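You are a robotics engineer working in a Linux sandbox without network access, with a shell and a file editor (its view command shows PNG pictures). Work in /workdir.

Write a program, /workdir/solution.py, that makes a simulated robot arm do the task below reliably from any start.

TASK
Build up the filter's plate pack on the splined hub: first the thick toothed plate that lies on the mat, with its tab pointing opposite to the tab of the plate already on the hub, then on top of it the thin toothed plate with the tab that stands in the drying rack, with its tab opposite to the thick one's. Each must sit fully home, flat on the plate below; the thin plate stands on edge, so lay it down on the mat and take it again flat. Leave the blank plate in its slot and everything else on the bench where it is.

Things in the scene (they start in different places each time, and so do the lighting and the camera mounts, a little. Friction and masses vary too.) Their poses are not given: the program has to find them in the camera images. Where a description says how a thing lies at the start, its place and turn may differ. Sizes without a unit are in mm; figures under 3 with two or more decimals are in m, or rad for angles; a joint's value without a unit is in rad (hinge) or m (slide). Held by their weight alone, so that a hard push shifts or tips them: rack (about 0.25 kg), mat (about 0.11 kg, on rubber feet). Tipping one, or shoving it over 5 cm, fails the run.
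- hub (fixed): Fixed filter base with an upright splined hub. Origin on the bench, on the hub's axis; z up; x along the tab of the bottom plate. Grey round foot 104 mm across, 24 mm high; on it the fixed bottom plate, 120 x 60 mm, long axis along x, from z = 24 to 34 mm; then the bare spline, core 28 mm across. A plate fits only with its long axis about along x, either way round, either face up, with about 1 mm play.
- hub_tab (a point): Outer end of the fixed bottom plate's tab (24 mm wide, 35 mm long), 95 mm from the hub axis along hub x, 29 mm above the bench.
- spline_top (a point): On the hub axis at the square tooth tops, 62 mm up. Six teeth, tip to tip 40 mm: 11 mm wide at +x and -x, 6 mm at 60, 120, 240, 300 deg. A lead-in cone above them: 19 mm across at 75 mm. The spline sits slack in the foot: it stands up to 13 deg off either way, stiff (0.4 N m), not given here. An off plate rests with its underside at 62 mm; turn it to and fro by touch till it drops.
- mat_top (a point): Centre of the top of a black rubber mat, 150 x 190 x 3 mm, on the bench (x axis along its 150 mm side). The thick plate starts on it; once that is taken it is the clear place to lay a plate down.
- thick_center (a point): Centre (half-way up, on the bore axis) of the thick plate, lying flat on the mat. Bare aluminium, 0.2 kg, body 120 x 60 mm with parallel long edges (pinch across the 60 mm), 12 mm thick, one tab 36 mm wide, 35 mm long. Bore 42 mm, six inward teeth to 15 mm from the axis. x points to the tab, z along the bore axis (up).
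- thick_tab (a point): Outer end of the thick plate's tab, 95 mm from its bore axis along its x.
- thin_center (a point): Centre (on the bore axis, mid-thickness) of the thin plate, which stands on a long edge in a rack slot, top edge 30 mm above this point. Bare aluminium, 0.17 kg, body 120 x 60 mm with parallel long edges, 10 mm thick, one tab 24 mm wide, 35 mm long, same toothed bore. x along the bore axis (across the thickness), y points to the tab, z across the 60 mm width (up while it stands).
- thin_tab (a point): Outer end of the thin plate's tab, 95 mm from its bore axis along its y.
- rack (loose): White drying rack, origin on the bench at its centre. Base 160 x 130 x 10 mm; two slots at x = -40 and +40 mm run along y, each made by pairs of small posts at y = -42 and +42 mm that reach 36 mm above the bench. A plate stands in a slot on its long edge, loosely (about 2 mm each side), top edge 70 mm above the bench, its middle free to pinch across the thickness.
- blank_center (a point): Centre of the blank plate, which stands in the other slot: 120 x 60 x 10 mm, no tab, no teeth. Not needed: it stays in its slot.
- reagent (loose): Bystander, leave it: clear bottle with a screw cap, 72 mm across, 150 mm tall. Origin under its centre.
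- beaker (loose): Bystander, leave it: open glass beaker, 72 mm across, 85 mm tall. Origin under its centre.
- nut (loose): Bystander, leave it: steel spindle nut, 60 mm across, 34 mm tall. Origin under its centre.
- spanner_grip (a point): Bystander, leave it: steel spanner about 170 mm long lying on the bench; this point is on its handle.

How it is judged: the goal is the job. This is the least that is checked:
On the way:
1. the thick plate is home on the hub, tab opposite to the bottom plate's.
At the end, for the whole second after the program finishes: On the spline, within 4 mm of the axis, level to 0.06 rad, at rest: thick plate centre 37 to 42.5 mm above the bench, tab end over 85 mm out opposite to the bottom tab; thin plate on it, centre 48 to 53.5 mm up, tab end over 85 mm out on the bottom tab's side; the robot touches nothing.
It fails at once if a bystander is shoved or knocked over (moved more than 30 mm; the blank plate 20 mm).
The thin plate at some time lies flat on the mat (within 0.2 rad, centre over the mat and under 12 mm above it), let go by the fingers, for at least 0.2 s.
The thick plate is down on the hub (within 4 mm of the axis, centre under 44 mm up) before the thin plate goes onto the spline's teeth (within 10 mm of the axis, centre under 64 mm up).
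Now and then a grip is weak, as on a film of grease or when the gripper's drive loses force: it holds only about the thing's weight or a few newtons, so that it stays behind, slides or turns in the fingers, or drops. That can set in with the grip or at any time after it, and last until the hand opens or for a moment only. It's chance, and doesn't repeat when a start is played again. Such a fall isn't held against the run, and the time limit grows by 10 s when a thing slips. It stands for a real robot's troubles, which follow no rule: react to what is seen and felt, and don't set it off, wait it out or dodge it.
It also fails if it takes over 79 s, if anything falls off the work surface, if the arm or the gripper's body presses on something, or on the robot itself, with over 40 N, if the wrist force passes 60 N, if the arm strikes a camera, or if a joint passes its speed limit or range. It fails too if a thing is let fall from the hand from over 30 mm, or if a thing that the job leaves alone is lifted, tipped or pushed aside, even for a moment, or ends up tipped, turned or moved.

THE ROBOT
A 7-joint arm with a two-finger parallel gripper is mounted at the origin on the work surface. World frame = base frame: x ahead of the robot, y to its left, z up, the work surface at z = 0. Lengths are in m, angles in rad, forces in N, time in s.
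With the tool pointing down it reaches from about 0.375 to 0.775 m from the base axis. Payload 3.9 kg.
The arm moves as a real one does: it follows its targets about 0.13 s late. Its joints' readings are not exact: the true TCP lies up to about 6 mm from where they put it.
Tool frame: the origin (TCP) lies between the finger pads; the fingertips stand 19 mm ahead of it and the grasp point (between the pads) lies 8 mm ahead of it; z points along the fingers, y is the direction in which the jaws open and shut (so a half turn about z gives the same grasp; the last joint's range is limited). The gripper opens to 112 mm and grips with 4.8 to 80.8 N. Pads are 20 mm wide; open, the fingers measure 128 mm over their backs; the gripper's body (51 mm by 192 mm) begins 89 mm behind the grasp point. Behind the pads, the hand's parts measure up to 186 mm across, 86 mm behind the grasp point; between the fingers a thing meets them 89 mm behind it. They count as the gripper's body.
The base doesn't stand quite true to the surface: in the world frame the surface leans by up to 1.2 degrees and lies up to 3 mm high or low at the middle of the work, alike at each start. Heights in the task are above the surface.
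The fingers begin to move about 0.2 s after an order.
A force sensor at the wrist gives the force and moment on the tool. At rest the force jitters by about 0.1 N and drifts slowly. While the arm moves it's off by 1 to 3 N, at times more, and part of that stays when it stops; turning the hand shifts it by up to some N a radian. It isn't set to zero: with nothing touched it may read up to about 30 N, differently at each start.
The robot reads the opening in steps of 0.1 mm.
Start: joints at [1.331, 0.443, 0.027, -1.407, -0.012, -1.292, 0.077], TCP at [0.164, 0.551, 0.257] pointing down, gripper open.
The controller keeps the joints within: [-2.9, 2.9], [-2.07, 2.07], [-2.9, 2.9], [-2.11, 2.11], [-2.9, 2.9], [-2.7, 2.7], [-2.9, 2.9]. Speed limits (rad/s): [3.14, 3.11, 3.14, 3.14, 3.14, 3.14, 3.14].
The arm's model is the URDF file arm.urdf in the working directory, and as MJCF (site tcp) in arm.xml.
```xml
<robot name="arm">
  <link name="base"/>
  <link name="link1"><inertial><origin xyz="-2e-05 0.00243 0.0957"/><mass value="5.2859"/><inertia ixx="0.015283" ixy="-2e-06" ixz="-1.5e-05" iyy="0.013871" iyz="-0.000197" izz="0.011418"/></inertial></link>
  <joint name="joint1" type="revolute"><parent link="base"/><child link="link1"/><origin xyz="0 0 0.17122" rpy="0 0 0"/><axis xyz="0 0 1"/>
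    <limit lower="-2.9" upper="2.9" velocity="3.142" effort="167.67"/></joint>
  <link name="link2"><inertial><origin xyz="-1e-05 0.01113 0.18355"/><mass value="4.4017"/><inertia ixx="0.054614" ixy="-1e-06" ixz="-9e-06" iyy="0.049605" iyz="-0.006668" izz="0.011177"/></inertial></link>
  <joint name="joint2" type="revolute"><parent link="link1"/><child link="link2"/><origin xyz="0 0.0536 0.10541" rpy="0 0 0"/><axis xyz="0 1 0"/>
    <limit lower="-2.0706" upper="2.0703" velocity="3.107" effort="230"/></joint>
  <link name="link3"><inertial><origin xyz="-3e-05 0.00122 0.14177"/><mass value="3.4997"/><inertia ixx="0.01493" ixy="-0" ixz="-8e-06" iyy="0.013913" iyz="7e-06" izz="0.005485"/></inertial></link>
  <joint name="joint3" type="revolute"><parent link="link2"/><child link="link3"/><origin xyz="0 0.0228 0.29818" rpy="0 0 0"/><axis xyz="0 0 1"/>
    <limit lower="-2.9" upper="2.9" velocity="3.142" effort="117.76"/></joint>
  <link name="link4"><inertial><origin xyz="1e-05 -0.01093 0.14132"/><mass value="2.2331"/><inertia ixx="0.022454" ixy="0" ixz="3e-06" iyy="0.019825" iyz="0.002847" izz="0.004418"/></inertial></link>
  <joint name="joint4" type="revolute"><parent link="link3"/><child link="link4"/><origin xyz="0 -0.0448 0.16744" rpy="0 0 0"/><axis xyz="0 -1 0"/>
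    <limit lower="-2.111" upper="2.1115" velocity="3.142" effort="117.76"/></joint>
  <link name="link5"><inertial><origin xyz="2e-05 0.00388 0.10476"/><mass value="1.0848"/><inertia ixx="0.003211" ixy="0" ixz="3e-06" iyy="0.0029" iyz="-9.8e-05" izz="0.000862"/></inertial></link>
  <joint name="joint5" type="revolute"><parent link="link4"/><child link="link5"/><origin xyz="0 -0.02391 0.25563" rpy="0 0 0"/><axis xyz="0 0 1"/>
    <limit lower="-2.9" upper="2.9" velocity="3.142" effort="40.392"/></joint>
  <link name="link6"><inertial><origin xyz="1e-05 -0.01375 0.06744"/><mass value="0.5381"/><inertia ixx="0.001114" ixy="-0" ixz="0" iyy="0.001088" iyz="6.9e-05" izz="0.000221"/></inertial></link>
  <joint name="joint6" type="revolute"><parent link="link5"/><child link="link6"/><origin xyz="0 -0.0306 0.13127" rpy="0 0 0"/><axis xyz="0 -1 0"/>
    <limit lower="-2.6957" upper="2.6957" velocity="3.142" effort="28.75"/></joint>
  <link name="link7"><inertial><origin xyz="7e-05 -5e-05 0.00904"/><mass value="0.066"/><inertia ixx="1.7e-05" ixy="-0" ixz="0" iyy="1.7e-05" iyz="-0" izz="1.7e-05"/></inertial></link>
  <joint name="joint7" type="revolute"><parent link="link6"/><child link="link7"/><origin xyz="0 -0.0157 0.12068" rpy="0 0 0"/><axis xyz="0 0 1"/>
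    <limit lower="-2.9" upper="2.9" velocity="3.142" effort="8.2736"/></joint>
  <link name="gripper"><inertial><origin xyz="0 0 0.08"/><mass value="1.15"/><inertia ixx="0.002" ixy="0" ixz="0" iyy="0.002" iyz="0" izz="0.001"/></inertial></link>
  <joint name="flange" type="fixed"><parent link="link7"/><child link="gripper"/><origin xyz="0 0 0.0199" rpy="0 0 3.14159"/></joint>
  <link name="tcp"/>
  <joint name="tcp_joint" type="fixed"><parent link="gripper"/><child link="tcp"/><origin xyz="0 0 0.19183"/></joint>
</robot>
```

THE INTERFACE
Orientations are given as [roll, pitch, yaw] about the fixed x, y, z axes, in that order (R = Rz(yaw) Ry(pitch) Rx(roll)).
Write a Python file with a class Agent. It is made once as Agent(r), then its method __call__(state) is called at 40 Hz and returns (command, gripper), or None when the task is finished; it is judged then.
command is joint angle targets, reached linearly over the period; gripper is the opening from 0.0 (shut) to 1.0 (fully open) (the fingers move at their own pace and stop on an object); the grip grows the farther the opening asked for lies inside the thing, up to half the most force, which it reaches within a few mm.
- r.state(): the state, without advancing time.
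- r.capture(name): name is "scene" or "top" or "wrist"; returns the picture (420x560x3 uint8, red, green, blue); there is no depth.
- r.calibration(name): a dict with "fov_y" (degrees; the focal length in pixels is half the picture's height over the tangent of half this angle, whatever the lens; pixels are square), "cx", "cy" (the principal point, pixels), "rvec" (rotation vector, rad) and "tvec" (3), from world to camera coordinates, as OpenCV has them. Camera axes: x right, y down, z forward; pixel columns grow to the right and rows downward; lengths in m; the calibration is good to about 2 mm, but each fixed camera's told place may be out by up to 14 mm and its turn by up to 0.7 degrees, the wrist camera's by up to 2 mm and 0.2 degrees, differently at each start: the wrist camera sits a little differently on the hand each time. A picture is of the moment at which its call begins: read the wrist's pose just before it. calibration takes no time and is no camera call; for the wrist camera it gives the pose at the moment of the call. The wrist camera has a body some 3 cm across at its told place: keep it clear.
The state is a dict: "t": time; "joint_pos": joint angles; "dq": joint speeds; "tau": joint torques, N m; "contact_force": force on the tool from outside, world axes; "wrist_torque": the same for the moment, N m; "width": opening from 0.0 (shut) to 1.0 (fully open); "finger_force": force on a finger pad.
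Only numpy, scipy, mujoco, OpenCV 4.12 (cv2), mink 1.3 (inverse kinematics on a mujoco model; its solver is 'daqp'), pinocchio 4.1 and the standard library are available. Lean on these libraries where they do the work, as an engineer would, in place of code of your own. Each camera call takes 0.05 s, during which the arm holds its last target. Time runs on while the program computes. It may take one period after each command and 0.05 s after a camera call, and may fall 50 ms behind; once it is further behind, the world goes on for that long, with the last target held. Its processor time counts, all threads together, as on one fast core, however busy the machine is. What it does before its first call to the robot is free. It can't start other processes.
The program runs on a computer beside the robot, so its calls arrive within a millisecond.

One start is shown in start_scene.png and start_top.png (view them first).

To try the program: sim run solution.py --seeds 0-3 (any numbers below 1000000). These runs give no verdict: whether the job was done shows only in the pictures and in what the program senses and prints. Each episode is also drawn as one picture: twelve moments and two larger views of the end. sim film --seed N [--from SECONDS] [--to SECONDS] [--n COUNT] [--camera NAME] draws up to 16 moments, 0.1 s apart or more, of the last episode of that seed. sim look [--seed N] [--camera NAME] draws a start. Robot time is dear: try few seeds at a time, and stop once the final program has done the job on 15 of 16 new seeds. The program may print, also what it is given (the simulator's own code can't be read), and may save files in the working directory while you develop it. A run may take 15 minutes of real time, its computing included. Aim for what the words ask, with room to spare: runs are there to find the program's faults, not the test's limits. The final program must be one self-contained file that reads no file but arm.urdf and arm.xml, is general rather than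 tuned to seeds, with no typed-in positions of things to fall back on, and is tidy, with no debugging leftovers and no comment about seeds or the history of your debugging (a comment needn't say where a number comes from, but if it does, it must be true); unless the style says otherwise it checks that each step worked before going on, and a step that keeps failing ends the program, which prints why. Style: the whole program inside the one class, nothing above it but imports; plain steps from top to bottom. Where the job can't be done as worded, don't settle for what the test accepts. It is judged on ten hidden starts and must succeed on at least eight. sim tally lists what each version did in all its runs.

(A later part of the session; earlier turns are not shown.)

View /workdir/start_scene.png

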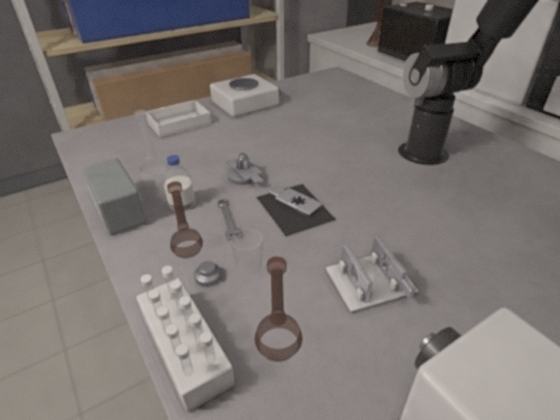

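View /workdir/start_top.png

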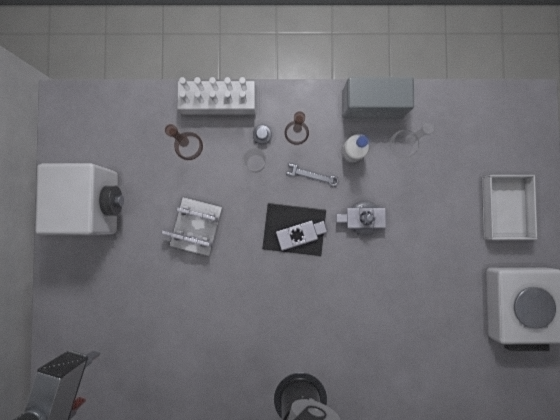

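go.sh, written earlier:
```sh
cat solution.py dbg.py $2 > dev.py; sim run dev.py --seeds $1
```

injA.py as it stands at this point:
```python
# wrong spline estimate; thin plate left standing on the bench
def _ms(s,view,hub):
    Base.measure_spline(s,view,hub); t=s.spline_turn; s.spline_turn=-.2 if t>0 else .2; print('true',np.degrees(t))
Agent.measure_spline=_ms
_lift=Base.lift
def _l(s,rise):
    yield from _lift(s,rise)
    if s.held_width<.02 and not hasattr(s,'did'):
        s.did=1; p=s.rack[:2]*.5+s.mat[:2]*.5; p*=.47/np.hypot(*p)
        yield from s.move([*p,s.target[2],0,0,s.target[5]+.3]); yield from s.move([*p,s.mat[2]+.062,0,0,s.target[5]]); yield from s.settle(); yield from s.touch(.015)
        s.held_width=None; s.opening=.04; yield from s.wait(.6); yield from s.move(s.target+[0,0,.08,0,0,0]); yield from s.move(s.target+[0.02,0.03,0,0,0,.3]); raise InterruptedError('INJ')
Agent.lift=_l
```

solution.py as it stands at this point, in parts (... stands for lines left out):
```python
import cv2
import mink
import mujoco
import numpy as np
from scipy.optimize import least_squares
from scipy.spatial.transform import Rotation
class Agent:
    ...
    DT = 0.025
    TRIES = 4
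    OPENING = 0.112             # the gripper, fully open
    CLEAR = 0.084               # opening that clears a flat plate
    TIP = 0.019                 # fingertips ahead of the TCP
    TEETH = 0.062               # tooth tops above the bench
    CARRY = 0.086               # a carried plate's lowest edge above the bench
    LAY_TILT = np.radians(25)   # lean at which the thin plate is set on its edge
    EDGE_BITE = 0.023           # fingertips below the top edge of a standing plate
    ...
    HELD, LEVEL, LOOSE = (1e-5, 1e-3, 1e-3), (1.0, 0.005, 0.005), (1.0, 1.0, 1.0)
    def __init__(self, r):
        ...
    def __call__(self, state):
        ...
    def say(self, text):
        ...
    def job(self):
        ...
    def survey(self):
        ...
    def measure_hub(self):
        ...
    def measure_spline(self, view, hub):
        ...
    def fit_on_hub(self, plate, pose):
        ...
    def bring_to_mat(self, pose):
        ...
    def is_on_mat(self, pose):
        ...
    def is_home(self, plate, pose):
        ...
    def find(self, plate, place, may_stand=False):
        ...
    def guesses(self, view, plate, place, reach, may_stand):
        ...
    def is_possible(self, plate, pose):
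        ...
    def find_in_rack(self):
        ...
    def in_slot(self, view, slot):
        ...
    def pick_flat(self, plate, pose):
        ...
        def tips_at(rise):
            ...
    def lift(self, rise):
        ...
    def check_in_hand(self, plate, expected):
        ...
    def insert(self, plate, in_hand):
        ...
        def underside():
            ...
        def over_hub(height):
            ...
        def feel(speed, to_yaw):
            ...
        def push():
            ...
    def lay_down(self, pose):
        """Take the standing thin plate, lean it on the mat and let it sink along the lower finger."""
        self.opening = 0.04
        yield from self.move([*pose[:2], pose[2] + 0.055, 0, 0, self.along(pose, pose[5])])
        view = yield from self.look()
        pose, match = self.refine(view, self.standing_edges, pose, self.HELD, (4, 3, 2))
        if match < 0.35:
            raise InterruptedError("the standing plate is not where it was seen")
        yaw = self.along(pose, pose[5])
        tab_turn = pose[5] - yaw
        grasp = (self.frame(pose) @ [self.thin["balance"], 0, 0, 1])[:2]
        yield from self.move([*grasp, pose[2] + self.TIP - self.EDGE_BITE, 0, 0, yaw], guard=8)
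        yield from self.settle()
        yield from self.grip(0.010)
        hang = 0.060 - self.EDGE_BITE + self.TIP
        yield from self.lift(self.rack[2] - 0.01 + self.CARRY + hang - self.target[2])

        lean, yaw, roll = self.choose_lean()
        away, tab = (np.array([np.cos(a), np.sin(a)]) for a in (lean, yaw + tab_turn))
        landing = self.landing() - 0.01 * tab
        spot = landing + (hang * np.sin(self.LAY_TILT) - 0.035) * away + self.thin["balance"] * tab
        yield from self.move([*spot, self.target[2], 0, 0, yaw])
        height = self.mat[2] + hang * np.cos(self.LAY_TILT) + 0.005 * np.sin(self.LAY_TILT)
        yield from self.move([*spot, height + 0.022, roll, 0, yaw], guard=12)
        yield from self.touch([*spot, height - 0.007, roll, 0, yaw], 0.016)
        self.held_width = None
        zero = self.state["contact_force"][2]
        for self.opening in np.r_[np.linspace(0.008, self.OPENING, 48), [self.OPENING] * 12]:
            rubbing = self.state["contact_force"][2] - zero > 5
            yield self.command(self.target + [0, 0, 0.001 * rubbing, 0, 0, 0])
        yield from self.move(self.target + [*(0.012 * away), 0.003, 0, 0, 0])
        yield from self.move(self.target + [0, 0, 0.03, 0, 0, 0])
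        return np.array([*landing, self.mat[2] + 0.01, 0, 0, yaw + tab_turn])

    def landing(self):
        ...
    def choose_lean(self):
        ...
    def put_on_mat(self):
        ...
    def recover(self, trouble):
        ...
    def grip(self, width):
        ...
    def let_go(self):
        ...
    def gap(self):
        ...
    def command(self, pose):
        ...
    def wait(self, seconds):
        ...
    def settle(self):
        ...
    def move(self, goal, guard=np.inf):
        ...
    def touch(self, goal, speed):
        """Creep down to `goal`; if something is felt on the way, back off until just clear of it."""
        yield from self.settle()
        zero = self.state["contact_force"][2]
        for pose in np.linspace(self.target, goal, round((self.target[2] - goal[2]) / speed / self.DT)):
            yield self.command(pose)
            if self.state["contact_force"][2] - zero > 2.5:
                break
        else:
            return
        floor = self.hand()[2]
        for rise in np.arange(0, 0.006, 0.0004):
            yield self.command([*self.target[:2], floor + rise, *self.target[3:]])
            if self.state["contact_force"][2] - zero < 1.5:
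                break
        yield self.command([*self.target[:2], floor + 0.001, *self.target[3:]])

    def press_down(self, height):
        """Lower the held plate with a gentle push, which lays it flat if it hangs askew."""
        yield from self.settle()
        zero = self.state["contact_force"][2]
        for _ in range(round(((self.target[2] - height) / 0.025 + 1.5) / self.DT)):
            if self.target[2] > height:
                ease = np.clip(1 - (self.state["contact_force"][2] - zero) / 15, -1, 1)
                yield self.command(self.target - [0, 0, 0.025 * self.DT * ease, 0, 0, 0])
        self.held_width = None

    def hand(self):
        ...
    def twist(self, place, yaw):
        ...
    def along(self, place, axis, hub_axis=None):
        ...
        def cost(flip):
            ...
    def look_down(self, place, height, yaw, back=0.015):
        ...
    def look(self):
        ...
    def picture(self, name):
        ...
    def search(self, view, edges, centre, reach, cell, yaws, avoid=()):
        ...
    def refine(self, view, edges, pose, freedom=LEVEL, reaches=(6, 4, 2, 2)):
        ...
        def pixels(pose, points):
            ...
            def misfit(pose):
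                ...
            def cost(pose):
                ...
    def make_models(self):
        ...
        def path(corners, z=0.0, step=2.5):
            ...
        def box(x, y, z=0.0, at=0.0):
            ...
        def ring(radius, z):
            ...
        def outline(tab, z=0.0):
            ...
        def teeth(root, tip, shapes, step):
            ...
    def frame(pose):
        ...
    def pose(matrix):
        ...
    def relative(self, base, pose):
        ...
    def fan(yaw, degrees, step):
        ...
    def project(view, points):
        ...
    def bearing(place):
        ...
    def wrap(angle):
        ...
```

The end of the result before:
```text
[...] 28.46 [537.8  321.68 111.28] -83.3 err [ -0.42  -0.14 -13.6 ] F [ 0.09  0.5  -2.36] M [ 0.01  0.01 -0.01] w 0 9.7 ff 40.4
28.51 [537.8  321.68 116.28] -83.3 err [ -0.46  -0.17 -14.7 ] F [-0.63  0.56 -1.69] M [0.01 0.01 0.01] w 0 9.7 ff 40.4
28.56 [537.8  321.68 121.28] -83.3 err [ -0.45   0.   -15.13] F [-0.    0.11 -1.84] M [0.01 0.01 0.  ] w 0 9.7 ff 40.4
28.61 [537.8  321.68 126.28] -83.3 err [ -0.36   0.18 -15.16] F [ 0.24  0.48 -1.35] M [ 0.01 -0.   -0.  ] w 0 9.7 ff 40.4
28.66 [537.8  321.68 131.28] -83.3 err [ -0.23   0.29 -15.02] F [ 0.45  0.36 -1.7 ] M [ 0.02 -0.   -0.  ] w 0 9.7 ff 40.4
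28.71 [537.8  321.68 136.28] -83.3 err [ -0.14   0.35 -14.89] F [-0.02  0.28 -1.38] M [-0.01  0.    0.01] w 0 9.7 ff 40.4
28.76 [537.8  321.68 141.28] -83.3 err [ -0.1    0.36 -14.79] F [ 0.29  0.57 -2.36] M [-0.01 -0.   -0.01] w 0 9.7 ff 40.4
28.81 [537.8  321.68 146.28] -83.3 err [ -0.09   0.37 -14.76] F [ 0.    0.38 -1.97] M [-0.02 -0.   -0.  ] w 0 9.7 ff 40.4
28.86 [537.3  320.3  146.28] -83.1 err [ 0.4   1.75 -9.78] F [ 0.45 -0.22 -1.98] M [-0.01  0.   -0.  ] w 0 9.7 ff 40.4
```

```bash
cd /workdir; cat > ed.py <<'E'
s=open('solution.py').read()
def rep(x,y):
    global s
    assert s.count(x)==1,x
    s=s.replace(x,y)
a=s.index('''            if self.state["contact_force"][2] - zero > 2.5:''');b=s.index('    def press_down')
s=s[:a]+'''            if self.state["contact_force"][2] - zero > 2.5:
                yield from self.rise_to(self.hand()[2] + 0.001)
                return

    def rise_to(self, height):
        """Creep up until the joints read `height`: they stick for some mm when the arm reverses."""
        for lead in np.arange(0, 0.015, 0.0008):
            yield self.command([*self.target[:2], height + lead, *self.target[3:]])
            if self.hand()[2] > height:
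                break
        yield self.command([*self.target[:2], height, *self.target[3:]])

'''+s[b:]
rep('''        yield from self.move([*grasp, pose[2] + self.TIP - self.EDGE_BITE, 0, 0, yaw], guard=8)
        yield from self.settle()
''','''        # The hand sways as the arm reverses, so it does that before the plate is gripped in its slot.
        height = pose[2] + self.TIP - self.EDGE_BITE
        yield from self.move([*grasp, height - 0.004, 0, 0, yaw], guard=8)
        yield from self.settle()
        yield from self.rise_to(height)
''')
open('solution.py','w').write(s)
E
python ed.py; sed -i 's/s.touch(.015)/s.touch(s.target-[0,0,.015,0,0,0],.01)/' injA.py; bash go.sh 26,27 injC.py;  python ld.py 2261067 10.4 12.6 3;python ld.py 2261067 25.2 27.6 3
```

```text
seed 26: ran (53.11 s, 0.21 s of it while the program computed)
  peaks (forces smoothed over 0.04 s; joint_speed as a share of its limit): {'wrist_N': 13.62, 'joint_speed': 0.69}
  printed:
    DIR d/r_3995948
      4.9 s  hub found; the spline stands +4 deg off    1:0.69 2:0.75
          found thick False [503.    6.2  21.9   0.    1.  271.6] rel hub  spl 4
          found thick False [ 462.4 -355.4   48.8   -0.1   -0.3  287.3] rel hub [   0.5   -0.   -17.8   -0.1   -0.3 -179.7] spl 4
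     22.1 s  the thick plate is home    3:0.90 3:0.63 3:0.56 4:0.95 5:0.94 6:0.98 7:0.66 8:0.72
          found thin False [513.6   1.8  19.5  -0.1   0.2 153.7] rel hub  spl 4
     36.9 s  the thin plate lies flat on the mat    9:0.90 10:0.74 11:0.97
          found thin False [ 462.3 -356.1   60.3   -0.1   -0.4  107.2] rel hub [-0.2  0.2 -6.3 -0.1 -0.4  0.1] spl 4
     48.1 s  the thin plate is home    12:0.90 13:0.74 14:0.73
     48.1 s  the pack is built    
    moved rack,mat,blank [-0.4 -0.2 -0. ] [-0.2 -0.1 -0. ] [-0.4 -0.1 -0.1]
seed 27: ran (53.66 s, 0.23 s of it while the program computed)
  peaks (forces smoothed over 0.04 s; joint_speed as a share of its limit): {'wrist_N': 14.23, 'joint_speed': 0.68}
  printed:
    DIR d/r_2261067
      3.4 s  hub found; the spline stands +10 deg off    1:0.79 2:0.74
          found thick False [631.5  50.2  18.3   0.3   0.7 112.7] rel hub  spl 10
          found thick False [465.1 348.9  48.3  -0.1   0.5 256.8] rel hub [   0.     0.2  -16.7   -0.1    0.5 -179.2] spl 6
     21.8 s  the thick plate is home    3:0.92 3:0.82 3:0.83 4:0.96 5:0.93 6:0.97 7:0.84 8:0.77
          found thin False [625.8  59.7  16.6   0.1  -0.3  95.7] rel hub  spl 6
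     36.6 s  the thin plate lies flat on the mat    9:0.93 10:0.62 11:0.89
          found thin False [465.4 349.3  58.8   0.1  -0.   76.1] rel hub [ 0.5 -0.1 -6.1  0.1 -0.   0.2] spl 5
     48.2 s  the thin plate is home    12:0.94 13:0.72 14:0.73
     48.2 s  the pack is built    
    moved rack,mat,blank [-0.3  0.1 -0.2] [-2.4 -0.4  0.2] [-0.4 -0.1 -0.2]
seed 26 drawn, picture: /workdir/pics/film_25_26.png
seed 27 drawn, picture: /workdir/pics/film_25_27.png
2 run
10.41 [626.49  62.23  27.74] -67.3 err [0.31 0.36 2.38] F [0. 0. 0.] M [0. 0. 0.] w 84 84.0 ff 0.0
10.48 [626.49  62.23  26.98] -67.3 err [0.25 0.16 2.16] F [-0.26 -0.01 -0.24] M [-0.03 -0.   -0.  ] w 84 84.0 ff 0.0
10.56 [626.49  62.23  26.21] -67.3 err [0.14 0.1  1.89] F [ 0.24 -0.11 -0.3 ] M [-0.03  0.   -0.  ] w 84 84.0 ff 0.0
10.63 [626.49  62.23  25.44] -67.3 err [0.06 0.09 1.69] F [ 0.2  -0.14 -0.2 ] M [-0.02  0.    0.  ] w 84 84.0 ff 0.0
10.71 [626.49  62.23  24.68] -67.3 err [0.03 0.08 1.59] F [ 0.15  0.02 -0.39] M [-0.01  0.    0.  ] w 84 84.0 ff 0.0
10.78 [626.49  62.23  23.91] -67.3 err [0.02 0.09 1.55] F [0.09 0.05 0.01] M [-0.02 -0.02 -0.01] w 84 84.0 ff 0.0
10.86 [626.49  62.23  26.8 ] -67.3 err [ 0.02  0.08 -1.88] F [-0.09  0.69  9.13] M [-0.01  0.46 -0.05] w 84 84.0 ff 4.7
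10.93 [626.49  62.23  29.2 ] -67.3 err [ 0.01  0.07 -4.28] F [-0.07  0.84  8.71] M [-0.01  0.44 -0.03] w 84 84.0 ff 4.5
11.01 [626.49  62.23  31.6 ] -67.3 err [ 0.02  0.07 -6.68] F [-0.14  0.78  8.8 ] M [-0.02  0.45 -0.05] w 84 84.0 ff 4.5
11.08 [626.49  62.23  34.  ] -67.3 err [-0.05  0.06 -9.06] F [3.02 1.23 6.84] M [ 0.07 -0.35  0.01] w 84 84.0 ff 3.6
11.16 [626.49  62.23  36.4 ] -67.3 err [ -1.39  -0.15 -11.14] F [-0.34  0.23 -0.35] M [-0.01 -0.    0.  ] w 84 84.0 ff 0.0
11.23 [626.49  62.23  26.  ] -67.3 err [-3.11 -0.42  1.02] F [-0.05 -0.1  -0.23] M [-0.01  0.04 -0.01] w 0 84.0 ff 0.0
11.31 [626.49  62.23  26.  ] -67.3 err [-3.09 -0.41  1.77] F [-0.55 -0.14 -1.28] M [-0.02  0.05 -0.01] w 0 84.0 ff 0.0
11.38 [626.49  62.23  26.  ] -67.3 err [-1.79 -0.2   1.84] F [0.06 0.16 0.23] M [-0.02 -0.02 -0.  ] w 0 84.0 ff 0.0
11.46 [626.49  62.23  26.  ] -67.3 err [-0.63 -0.02  1.81] F [ 0.36 -0.05 -0.25] M [-0.02 -0.03 -0.01] w 0 83.1 ff 0.0
11.53 [626.49  62.23  26.  ] -67.3 err [-0.13  0.05  1.81] F [ 0.2  -0.07 -0.2 ] M [-0.04  0.   -0.  ] w 0 76.3 ff 0.0
11.61 [626.49  62.23  26.  ] -67.3 err [0.12 0.11 1.82] F [ 0.09 -0.14 -0.04] M [-0.02 -0.    0.01] w 0 67.4 ff 0.0
11.68 [626.49  62.23  26.  ] -67.3 err [0.21 0.09 1.8 ] F [-0.15 -0.26 -0.27] M [-0.06  0.19 -0.01] w 0 59.5 ff 40.5
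11.76 [626.49  62.23  26.  ] -67.3 err [0.21 0.1  1.81] F [ 0.15 -0.26 -0.62] M [-0.08  0.05  0.  ] w 0 59.5 ff 40.4
11.83 [626.49  62.23  28.5 ] -67.3 err [ 0.21  0.1  -0.77] F [-0.96  0.35  8.67] M [0.04 0.3  0.01] w 0 59.5 ff 40.4
11.91 [626.49  62.23  32.25] -67.3 err [ 0.19  0.11 -4.6 ] F [ 0.84 -0.03  1.1 ] M [-0.04 -0.1  -0.  ] w 0 59.6 ff 35.5
11.98 [626.49  62.23  36.  ] -67.3 err [ 0.19  0.11 -8.34] F [ 0.63 -0.24 -1.38] M [-0.07 -0.09  0.  ] w 0 59.6 ff 35.0
12.06 [626.49  62.23  39.75] -67.3 err [ -1.1   -0.09 -11.67] F [ 0.33  0.27 -3.07] M [-0.03  0.   -0.02] w 0 59.6 ff 34.9
12.13 [626.49  62.23  43.5 ] -67.3 err [ -2.03  -0.24 -13.03] F [-0.04  0.09 -2.74] M [-0.03  0.01  0.  ] w 0 59.6 ff 34.9
12.21 [626.49  62.23  46.  ] -67.3 err [ -1.57  -0.16 -10.88] F [ 0.06 -0.15 -2.09] M [-0.03  0.   -0.  ] w 0 59.6 ff 34.9
12.28 [626.49  62.23  46.  ] -67.3 err [-0.73 -0.03 -5.71] F [-0.11 -0.14 -1.98] M [ 0.    0.   -0.01] w 0 59.6 ff 34.9
12.36 [626.49  62.23  46.  ] -67.3 err [-0.    0.09 -2.23] F [ 0.5   0.11 -1.85] M [-0.02 -0.01 -0.01] w 0 59.6 ff 34.9
12.43 [626.49  62.23  46.  ] -67.3 err [ 0.12  0.11 -0.84] F [-0.09  0.16 -2.11] M [-0.02  0.01 -0.01] w 0 59.6 ff 34.9
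12.56 [626.49  62.23  48.27] -67.3 err [-0.11  0.07 -2.73] F [ 0.03 -0.01 -2.32] M [-0.02  0.    0.  ] w 0 59.6 ff 34.9
25.21 [ 496.4  -380.48  127.69] 77.7 err [-1.37 -4.93  4.97] F [0. 0. 0.] M [0. 0. 0.] w 40 40.1 ff 0.0
25.28 [ 496.4  -380.48  127.69] 77.7 err [-1.43 -4.24  3.4 ] F [0.47 0.27 0.41] M [ 0.   -0.01 -0.  ] w 40 40.1 ff 0.0
25.36 [ 496.4  -380.48  127.69] 77.7 err [-1.4  -3.95  2.68] F [ 0.   -0.27  0.29] M [-0. -0.  0.] w 40 40.1 ff 0.0
25.43 [ 496.4  -380.48  127.69] 77.7 err [-1.17 -3.44  2.04] F [0.15 0.11 0.51] M [-0.02  0.02  0.01] w 40 40.1 ff 0.0
25.51 [ 496.4  -380.48  127.69] 77.7 err [-0.98 -2.54  1.41] F [0.24 0.09 0.35] M [ 0.    0.   -0.02] w 40 40.1 ff 0.0
25.58 [ 496.4  -380.48  127.69] 77.7 err [-0.71 -1.71  0.96] F [0.51 0.23 0.19] M [ 0.01 -0.01  0.  ] w 40 40.1 ff 0.0
25.71 [ 496.48 -380.03  124.57] 77.7 err [-0.41 -1.23  3.61] F [-0.17 -0.25  0.13] M [-0. -0. -0.] w 40 40.1 ff 0.0
25.78 [ 496.71 -378.77  115.83] 77.7 err [-0.31 -2.2  11.46] F [ 0.15 -0.59  0.62] M [-0.02  0.01 -0.  ] w 40 40.1 ff 0.0
25.86 [ 497.05 -376.94  103.19] 77.7 err [-0.15 -3.49 20.15] F [ 0.54 -0.49  1.52] M [-0.01 -0.01  0.01] w 40 40.1 ff 0.0
25.93 [ 497.41 -374.92   89.18] 77.7 err [-0.18 -4.26 25.7 ] F [-0.15  0.05  0.64] M [-0.01 -0.    0.01] w 40 40.1 ff 0.0
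26.01 [ 497.73 -373.09   76.55] 77.7 err [-0.39 -4.15 26.23] F [ 0.41 -1.52 -0.03] M [-0.01  0.   -0.01] w 40 40.1 ff 0.0
26.08 [ 497.95 -371.83   67.8 ] 77.7 err [-0.59 -3.29 21.7 ] F [ 0.33 -0.81  0.55] M [ 0.   -0.02 -0.02] w 40 40.1 ff 0.0
26.16 [ 498.03 -371.38   64.69] 77.7 err [-0.77 -1.75 12.8 ] F [-0.38 -0.27 -1.44] M [-0.   -0.01 -0.01] w 40 40.1 ff 0.0
26.23 [ 498.03 -371.38   64.69] 77.7 err [-0.92 -0.31  4.36] F [-0.18  0.28 -1.66] M [ 0. -0. -0.] w 40 40.1 ff 0.0
26.31 [ 498.03 -371.38   64.69] 77.7 err [-0.81  0.2   0.68] F [-0.29  0.22 -0.92] M [ 0.01  0.02 -0.01] w 40 40.1 ff 0.0
26.38 [ 498.03 -371.38   64.69] 77.7 err [-0.36  0.04  0.05] F [-0.14  0.13  0.1 ] M [-0.01 -0.02  0.01] w 40 40.1 ff 0.0
26.46 [ 498.03 -371.38   69.49] 77.7 err [-0.09 -0.13 -4.79] F [-0.05 -0.11  0.07] M [-0.01 -0.01 -0.02] w 40 40.1 ff 0.0
26.53 [ 498.03 -371.38   71.89] 77.7 err [-0.09 -0.14 -7.19] F [-0.17 -0.04  0.14] M [-0.    0.01  0.  ] w 40 40.1 ff 0.0
26.61 [ 498.03 -371.38   74.29] 77.7 err [-0.83  0.36 -9.55] F [-0.23 -0.26 -0.17] M [ 0.01 -0.04  0.  ] w 40 40.1 ff 0.0
26.68 [ 498.03 -371.38   76.69] 77.7 err [ -2.34   1.34 -10.58] F [-0.01 -0.05 -0.27] M [ 0.01 -0.01  0.01] w 40 40.1 ff 0.0
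26.76 [ 498.03 -371.38   68.69] 77.7 err [-2.62  1.53  0.54] F [-0.11  0.36 -0.06] M [0.02 0.01 0.01] w 40 40.1 ff 0.0
26.83 [ 498.03 -371.38   68.69] 77.7 err [-1.61  0.87  3.38] F [ 0.25 -0.4   1.27] M [-0.03 -0.04 -0.02] w 0 40.1 ff 0.0
26.91 [ 498.03 -371.38   68.69] 77.7 err [-1.28  0.65  3.29] F [-0.09 -0.01 -0.38] M [ 0.02  0.01 -0.  ] w 0 40.1 ff 0.0
26.98 [ 498.03 -371.38   68.69] 77.7 err [-0.08 -0.13  3.3 ] F [ 0.11 -0.12 -0.01] M [-0.   -0.01 -0.01] w 0 40.1 ff 0.0
27.06 [ 498.03 -371.38   68.69] 77.7 err [ 0.51 -0.53  3.31] F [0.19 0.1  0.34] M [-0.01 -0.02 -0.02] w 0 34.9 ff 0.0
27.13 [ 498.03 -371.38   68.69] 77.7 err [ 0.81 -0.73  3.3 ] F [0.11 0.   0.23] M [ 0.01  0.   -0.02] w 0 26.4 ff 0.0
27.21 [ 498.03 -371.38   68.69] 77.7 err [ 0.99 -0.84  3.31] F [0.22 0.26 0.13] M [-0. -0. -0.] w 0 17.3 ff 0.0
27.28 [ 498.03 -371.38   68.69] 77.7 err [ 0.95 -0.8   2.89] F [-0.45  1.9   5.19] M [ 0.25  0.1  -0.02] w 0 9.7 ff 40.0
27.36 [ 498.03 -371.38   69.94] 77.7 err [ 1.01 -0.83  1.6 ] F [-0.26  2.48 14.3 ] M [0.51 0.08 0.01] w 0 9.7 ff 40.0
27.43 [ 498.03 -371.38   73.69] 77.7 err [ 1.01 -0.83 -2.16] F [-0.24  2.45 14.28] M [0.52 0.08 0.01] w 0 9.7 ff 40.0
27.51 [ 498.03 -371.38   77.44] 77.7 err [ 1.01 -0.83 -5.9 ] F [-0.06  2.44 14.12] M [ 0.48  0.08 -0.  ] w 0 9.7 ff 40.0
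27.58 [ 498.03 -371.38   81.19] 77.7 err [ 0.58 -0.58 -9.59] F [ 1.02 -0.37  1.26] M [-0.14 -0.2  -0.01] w 0 9.7 ff 40.0
```

```bash
cd /workdir; cat > ed.py <<'E'
s=open('solution.py').read()
def rep(x,y):
    global s
    assert s.count(x)==1,x
    s=s.replace(x,y)
a=s.index('''                yield from self.rise_to(self.hand()''');b=s.index('    def press_down')
s=s[:a]+'''                yield from self.back_off()
                return

    def back_off(self):
        """Rise a mm or two. The joints stick as the arm reverses, so lead them until they move."""
        start = self.hand()[2]
        for lead in np.arange(0.001, 0.015, 0.0008):
            yield self.command([*self.target[:2], start + lead, *self.target[3:]])
            if self.hand()[2] > start + 0.0004:
                break
        for _ in range(6):
            yield self.command([*self.target[:2], self.hand()[2], *self.target[3:]])

'''+s[b:]
rep('''        height = pose[2] + self.TIP - self.EDGE_BITE
        yield from self.move([*grasp, height - 0.004, 0, 0, yaw], guard=8)
        yield from self.settle()
        yield from self.rise_to(height)
''','''        yield from self.move([*grasp, pose[2] + self.TIP - self.EDGE_BITE - 0.002, 0, 0, yaw], guard=8)
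        yield from self.settle()
        yield from self.back_off()
''')
open('solution.py','w').write(s)
E
python ed.py; bash go.sh 27,29 injC.py;  python ld.py 2261067 10.7 12.6 3;python ld.py 2261067 25 27.6 3; bash go.sh 23 injA.py;  bash go.sh 22 injB1.py
```

```text
seed 27: ran (53.07 s, 0.22 s of it while the program computed)
  peaks (forces smoothed over 0.04 s; joint_speed as a share of its limit): {'wrist_N': 10.69, 'joint_speed': 0.68}
  printed:
    DIR d/r_2261067
      3.4 s  hub found; the spline stands +10 deg off    1:0.80 2:0.74
          found thick False [631.5  50.2  18.3   0.2   0.8 112.7] rel hub  spl 10
          found thick False [465.4 349.1  47.9  -0.1   0.5 256.2] rel hub [   0.3   -0.1  -17.1   -0.1    0.5 -179.8] spl 4
     20.9 s  the thick plate is home    3:0.93 3:0.82 3:0.88 4:0.98 5:0.94 6:0.92 7:0.82 8:0.76
          found thin False [623.3  57.4  16.9   0.   -0.2  95.9] rel hub  spl 4
     36.1 s  the thin plate lies flat on the mat    9:0.93 10:0.58 11:0.91
          found thin False [465.4 349.5  58.9   0.1  -0.1  76.2] rel hub [ 0.6 -0.  -6.1  0.1 -0.1  0.2] spl 4
     47.6 s  the thin plate is home    12:0.94 13:0.65 14:0.77
     47.6 s  the pack is built    
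    moved rack,mat,blank [ 0. -0. -0.] [-2.2 -0.8  0.2] [0.  0.1 0. ]
seed 29: ran (55.1 s, 0.17 s of it while the program computed)
  peaks (forces smoothed over 0.04 s; joint_speed as a share of its limit): {'wrist_N': 15.49, 'joint_speed': 0.68}
  printed:
    DIR d/r_10835342
      4.8 s  hub found; the spline stands +8 deg off    1:0.76 2:0.75
          found thick False [444.3  86.6  23.4   0.    0.4 335.9] rel hub  spl 8
          found thick False [ 606.1 -379.2   47.6    0.1    0.6  251.6] rel hub [  -0.    -0.   -17.9    0.1    0.6 -179.8] spl 3
     22.7 s  the thick plate is home    3:0.92 3:0.88 3:0.78 4:0.97 5:0.95 6:0.90 7:0.68 8:0.67
          found thin False [451.2  65.3  21.6   0.    0.2 186.2] rel hub  spl 3
     37.9 s  the thin plate lies flat on the mat    9:0.92 10:0.77 11:0.93
          found thin False [ 606.3 -379.4   59.1    0.1   -0.4   71.4] rel hub [-0.1 -0.2 -6.4  0.1 -0.4  0.1] spl 3
     49.7 s  the thin plate is home    12:0.95 13:0.85 14:0.80
     49.7 s  the pack is built    
    moved rack,mat,blank [0.  0.1 0. ] [-0.3 -0.1  0. ] [-0.  -0.1 -0. ]
seed 27 drawn, picture: /workdir/pics/film_27_27.png
seed 29 drawn, picture: /workdir/pics/film_27_29.png
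2 run
10.72 [626.48  62.2   24.13] -67.3 err [0.02 0.11 1.55] F [0. 0. 0.] M [0. 0. 0.] w 84 84.0 ff 0.0
10.79 [626.48  62.2   25.98] -67.3 err [ 0.02  0.1  -1.  ] F [-0.23  0.63  6.04] M [ 0.01  0.36 -0.04] w 84 84.0 ff 3.1
10.87 [626.48  62.2   28.38] -67.3 err [ 0.01  0.1  -3.47] F [-0.2   0.91  9.16] M [ 0.02  0.44 -0.04] w 84 84.0 ff 4.7
10.94 [626.48  62.2   30.78] -67.3 err [ 0.01  0.09 -5.87] F [-0.24  0.87  9.21] M [ 0.02  0.44 -0.05] w 84 84.0 ff 4.6
11.02 [626.48  62.2   33.18] -67.3 err [-0.03  0.09 -8.26] F [1.76 1.17 7.79] M [ 0.07 -0.07 -0.  ] w 84 84.0 ff 4.0
11.09 [626.48  62.2   35.58] -67.3 err [ -0.54   0.02 -10.53] F [1.13 0.81 0.47] M [ 0.05 -0.15  0.02] w 84 84.0 ff 0.2
11.17 [626.48  62.2   26.21] -67.3 err [-2.72 -0.34  0.  ] F [-1.24  0.23 -0.03] M [ 0.01  0.05 -0.  ] w 84 84.0 ff 0.0
11.24 [626.48  62.2   26.77] -67.3 err [-2.82 -0.35  0.  ] F [-0.45  0.22 -0.78] M [ 0.03  0.05 -0.03] w 84 84.0 ff 0.0
11.32 [626.48  62.2   26.85] -67.3 err [-2.29 -0.28 -0.02] F [0.   0.13 0.37] M [ 0.02 -0.   -0.01] w 0 84.0 ff 0.0
11.39 [626.48  62.2   26.85] -67.3 err [-1.39 -0.12 -0.05] F [-0.18  0.23  0.1 ] M [ 0.02 -0.02 -0.02] w 0 84.0 ff 0.0
11.47 [626.48  62.2   26.85] -67.3 err [-0.98 -0.05 -0.05] F [ 0.15  0.12 -0.09] M [ 0.01 -0.01  0.01] w 0 84.0 ff 0.0
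11.54 [626.48  62.2   26.85] -67.3 err [-0.76 -0.02 -0.05] F [-0.03  0.1   0.01] M [ 0.02 -0.01 -0.01] w 0 81.3 ff 0.0
11.62 [626.48  62.2   26.85] -67.3 err [-0.64 -0.   -0.05] F [-0.03  0.1   0.11] M [ 0.02 -0.01 -0.  ] w 0 73.4 ff 0.0
11.69 [626.48  62.2   26.85] -67.3 err [-0.56  0.02 -0.05] F [0.03 0.2  0.07] M [ 0.03 -0.   -0.02] w 0 64.3 ff 0.0
11.77 [626.48  62.2   26.85] -67.3 err [-0.52  0.02 -0.05] F [-0.13  0.14  0.2 ] M [0.02 0.04 0.  ] w 0 59.6 ff 40.4
11.84 [626.48  62.2   26.85] -67.3 err [-0.52  0.02 -0.05] F [-0.17  0.24  0.16] M [ 0.02  0.04 -0.01] w 0 59.6 ff 40.4
11.92 [626.48  62.2   30.6 ] -67.3 err [-0.52  0.02 -3.8 ] F [-0.11  0.12  0.14] M [0.02 0.04 0.  ] w 0 59.6 ff 40.4
11.99 [626.48  62.2   34.35] -67.3 err [-0.52  0.02 -7.55] F [-0.17  0.18  0.13] M [ 0.01  0.05 -0.  ] w 0 59.6 ff 40.4
12.07 [626.48  62.2   38.1 ] -67.3 err [ -0.4    0.05 -10.24] F [ 0.18  0.57 -2.79] M [ 0.02  0.   -0.02] w 0 59.6 ff 40.4
12.14 [626.48  62.2   41.85] -67.3 err [ -0.64   0.   -10.51] F [ 0.1   0.27 -1.89] M [ 0.    0.03 -0.01] w 0 59.6 ff 40.4
12.22 [626.48  62.2   45.6 ] -67.3 err [-0.31  0.06 -9.63] F [ 0.11  0.34 -1.78] M [ 0.01  0.01 -0.01] w 0 59.6 ff 40.4
12.29 [626.48  62.2   46.85] -67.3 err [ 0.01  0.11 -6.2 ] F [ 0.06  0.06 -2.43] M [ 0.02  0.01 -0.02] w 0 59.6 ff 40.4
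12.37 [626.48  62.2   46.85] -67.3 err [ 0.34  0.16 -2.33] F [ 0.13  0.5  -1.52] M [ 0.02  0.01 -0.01] w 0 59.6 ff 40.4
12.44 [626.48  62.2   46.85] -67.3 err [ 0.51  0.19 -0.44] F [ 0.17  0.34 -1.66] M [ 0.01  0.   -0.  ] w 0 59.6 ff 40.4
12.52 [626.48  62.2   47.1 ] -67.3 err [ 0.29  0.16 -0.3 ] F [-0.1   0.14 -2.09] M [-0.    0.   -0.01] w 0 59.6 ff 40.4
25.02 [ 497.17 -376.48  101.94] 77.7 err [-0.47 -4.14 21.13] F [0. 0. 0.] M [0. 0. 0.] w 40 40.1 ff 0.0
25.09 [ 497.55 -374.27   87.74] 77.7 err [-0.51 -4.93 26.41] F [-1.25 -0.93 -0.01] M [-0.01  0.03  0.02] w 40 40.1 ff 0.0
25.17 [ 497.87 -372.39   75.6 ] 77.6 err [-0.73 -4.7  26.08] F [ 0.41 -1.07 -0.74] M [-0.01  0.    0.02] w 40 40.1 ff 0.0
25.24 [ 498.06 -371.23   68.16] 77.6 err [-0.93 -3.57 20.18] F [-0.83 -0.21 -3.02] M [0.01 0.02 0.02] w 40 40.1 ff 0.0
25.32 [ 498.1  -371.     66.66] 77.6 err [-1.12 -1.74 10.15] F [-0.02 -0.21 -2.34] M [0.01 0.02 0.01] w 40 40.1 ff 0.0
25.39 [ 498.1  -371.     66.66] 77.6 err [-1.16 -0.3   2.91] F [-0.8  -0.6  -2.56] M [0.02 0.02 0.  ] w 40 40.1 ff 0.0
25.47 [ 498.1  -371.     66.66] 77.6 err [-0.62  0.32  0.28] F [-0.4  -0.54 -1.75] M [0.01 0.02 0.01] w 40 40.1 ff 0.0
25.54 [ 498.1  -371.     66.66] 77.6 err [-0.08  0.17  0.01] F [-0.33 -0.96 -1.43] M [-0.    0.02  0.  ] w 40 40.1 ff 0.0
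25.62 [ 498.1  -371.     69.26] 77.6 err [ 0.07  0.07 -2.62] F [-0.48 -0.84 -1.7 ] M [-0.01  0.01  0.01] w 40 40.1 ff 0.0
25.69 [ 498.1  -371.     71.66] 77.6 err [ 0.07  0.06 -5.02] F [-0.48 -0.84 -1.56] M [0.   0.02 0.01] w 40 40.1 ff 0.0
25.77 [ 498.1  -371.     74.06] 77.6 err [ 0.05  0.08 -7.42] F [-0.15 -1.2  -1.7 ] M [-0.05 -0.03  0.  ] w 40 40.1 ff 0.0
25.84 [ 498.1  -371.     76.46] 77.6 err [-1.26  0.94 -9.59] F [-0.37 -1.42 -1.96] M [-0.01  0.02  0.02] w 40 40.1 ff 0.0
25.92 [ 498.1  -371.     68.49] 77.6 err [-2.15  1.5   0.  ] F [-0.7  -0.64 -0.9 ] M [0.02 0.06 0.01] w 40 40.1 ff 0.0
25.99 [ 498.1  -371.     68.66] 77.6 err [-2.08  1.47  0.  ] F [-0.12 -1.39 -1.49] M [-0.05 -0.02  0.01] w 40 40.1 ff 0.0
26.07 [ 498.1  -371.     68.66] 77.6 err [-1.77  1.27 -0.03] F [-0.28 -1.22 -1.7 ] M [-0.02  0.03  0.01] w 0 40.1 ff 0.0
26.14 [ 498.1  -371.     68.66] 77.6 err [-1.13  0.84 -0.03] F [-0.69 -1.22 -2.05] M [-0.01  0.02  0.02] w 0 40.1 ff 0.0
26.22 [ 498.1  -371.     68.66] 77.6 err [-0.82  0.65 -0.03] F [-0.53 -1.03 -1.93] M [-0.01  0.02  0.01] w 0 40.1 ff 0.0
26.29 [ 498.1  -371.     68.66] 77.6 err [-0.65  0.54 -0.04] F [-0.7  -0.86 -1.84] M [-0.    0.03  0.02] w 0 34.9 ff 0.0
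26.37 [ 498.1  -371.     68.66] 77.6 err [-0.54  0.46 -0.03] F [-0.67 -1.05 -1.82] M [-0.    0.03  0.  ] w 0 26.4 ff 0.0
26.44 [ 498.1  -371.     68.66] 77.6 err [-0.46  0.41 -0.03] F [-0.73 -0.97 -1.74] M [-0.02  0.03  0.01] w 0 17.3 ff 0.0
26.52 [ 498.1  -371.     68.66] 77.6 err [-0.41  0.37 -0.02] F [-0.43 -1.28 -2.08] M [-0.05  0.    0.  ] w 0 9.7 ff 40.4
26.59 [ 498.1  -371.     69.91] 77.6 err [-0.41  0.37 -1.27] F [-0.72 -1.01 -1.02] M [-0.02 -0.    0.01] w 0 9.7 ff 40.4
26.67 [ 498.1  -371.     73.66] 77.6 err [-0.4   0.37 -5.01] F [-1.08 -0.89 -1.63] M [-0.01  0.06 -0.  ] w 0 9.7 ff 40.4
26.74 [ 498.1  -371.     77.41] 77.6 err [ 0.18 -0.01 -8.27] F [-1.1  -0.61 -3.97] M [0.02 0.06 0.01] w 0 9.7 ff 40.4
26.82 [ 498.1  -371.     81.16] 77.6 err [ 0.56  0.02 -9.56] F [-0.63 -0.78 -3.84] M [-0.   -0.01  0.01] w 0 9.7 ff 40.4
26.89 [ 498.1  -371.     84.91] 77.6 err [ 0.57  0.3  -9.33] F [-0.47 -1.22 -3.88] M [0.02 0.02 0.01] w 0 9.7 ff 40.4
26.97 [ 498.1  -371.     88.66] 77.6 err [ 0.62  0.26 -8.63] F [-0.74 -0.97 -3.46] M [-0.01  0.01  0.  ] w 0 9.7 ff 40.4
27.04 [ 498.1  -371.     92.41] 77.6 err [ 0.64  0.23 -8.06] F [-0.19 -0.72 -2.97] M [-0.01  0.01  0.  ] w 0 9.7 ff 40.4
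27.12 [ 498.1  -371.     96.16] 77.6 err [ 0.6   0.26 -7.75] F [-0.77 -0.8  -2.74] M [0.   0.02 0.01] w 0 9.7 ff 40.4
27.19 [ 498.1  -371.    101.16] 77.6 err [ 0.53  0.3  -8.85] F [-0.79 -1.13 -3.21] M [-0.01  0.03  0.02] w 0 9.7 ff 40.4
27.27 [ 498.1  -371.    108.66] 77.6 err [  0.4    0.4  -12.37] F [-0.38 -1.36 -3.51] M [-0.02  0.02  0.01] w 0 9.7 ff 40.4
27.34 [ 498.1  -371.    116.16] 77.6 err [  0.18   0.53 -14.47] F [-0.04 -0.98 -4.03] M [-0.    0.03  0.01] w 0 9.7 ff 40.4
27.42 [ 498.1  -371.    123.66] 77.6 err [  0.26   0.48 -15.03] F [-0.16 -0.4  -3.43] M [ 0.01  0.01 -0.  ] w 0 9.7 ff 40.4
27.49 [ 498.1  -371.    131.16] 77.6 err [  0.41   0.38 -14.93] F [-0.46 -1.02 -3.52] M [-0.    0.03  0.02] w 0 9.7 ff 40.4
27.57 [ 498.1  -371.    138.66] 77.6 err [  0.48   0.33 -14.78] F [-0.23 -1.01 -2.99] M [0.   0.01 0.  ] w 0 9.7 ff 40.4
seed 23: ran (61.01 s, 1.03 s of it while the program computed)
  peaks (forces smoothed over 0.04 s; joint_speed as a share of its limit): {'wrist_N': 20.29, 'joint_speed': 0.68}
  printed:
    DIR d/r_11592351
    true -2.999999999999998
      4.7 s  hub found; the spline stands +11 deg off    1:0.83 2:0.69
          found thick False [458.2 -60.   23.6  -0.1   0.5 253.6] rel hub  spl 11
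    true -3.999999999999999
          found thick False [ 622.8 -331.2   49.2   -0.1   -0.2  238.8] rel hub [  0.4  -0.5 -16.4  -0.1  -0.2 179.8] spl 11
     20.1 s  the thick plate is home    3:0.91 4:0.93 5:0.80 6:0.71
     32.9 s  INJ; taking it again    7:0.89 8:0.57
          found thin True [445.6 144.3  66.6   0.    0.  105.4] rel hub  spl 11
          found thin False [465.3 -63.4  21.5  -0.    0.  164. ] rel hub  spl 11
     46.3 s  the thin plate lies flat on the mat    9:0.18 9:0.57 9:0.22 9:0.39 9:0.19 9:0.25 9:0.25 9:0.39 9:0.35 9:0.21 9:0.33 9:0.33 10:0.70 11:0.93
    true -2.999999999999998
          found thin False [ 622.2 -331.3   59.3    0.     0.2   58.8] rel hub [-0.1 -0.  -6.3  0.   0.2 -0.2] spl 11
     59.7 s  the thin plate is home    12:0.98 13:0.82 14:0.75
     59.7 s  the pack is built    
seed 23 drawn, picture: /workdir/pics/film_28_23.png
1 run
seed 22: ran (62.64 s, 0.37 s of it while the program computed)
  peaks (forces smoothed over 0.04 s; joint_speed as a share of its limit): {'wrist_N': 15.28, 'joint_speed': 0.81}
  printed:
    DIR d/r_14728756
      3.5 s  hub found; the spline stands +0 deg off    1:0.81 2:0.73
          found thick False [516.7   6.   20.1  -0.1   0.7 260.7] rel hub  spl 0
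     12.7 s  INJ; taking it again    3:0.90 4:0.84
          found thick False [567.4 276.3  37.3  -1.9 -14.3 114.1] rel hub  spl 0
          found thick False [547.7 372.6  48.4  -0.1   0.2 283.1] rel hub [  -0.5   -0.2  -15.2   -0.1    0.2 -179.5] spl 0
     27.2 s  the thick plate is home    5:0.45 5:0.51 5:0.75 6:0.62 7:0.62 8:0.61
          found thin False [514.8  -2.4  18.3   0.    0.4  35.8] rel hub  spl 0
     42.5 s  the thin plate lies flat on the mat    9:0.89 10:0.63 11:0.87
     50.2 s  INJ; taking it again    12:0.95
          found thin False [548.  372.2  73.1   0.3  -0.3  90.9] rel hub [ -1.   -0.4   9.5   0.3  -0.3 -11.6] spl 0
          found thin False [548.1 374.   57.1   0.1  -0.5 102.2] rel hub [ 0.7 -0.9 -6.5  0.1 -0.5 -0.4] spl 1
     61.3 s  the thin plate is home    13:0.73 14:0.68 15:0.66 16:0.70
     61.3 s  the pack is built    
seed 22 drawn, picture: /workdir/pics/film_29_22.png
1 run
```

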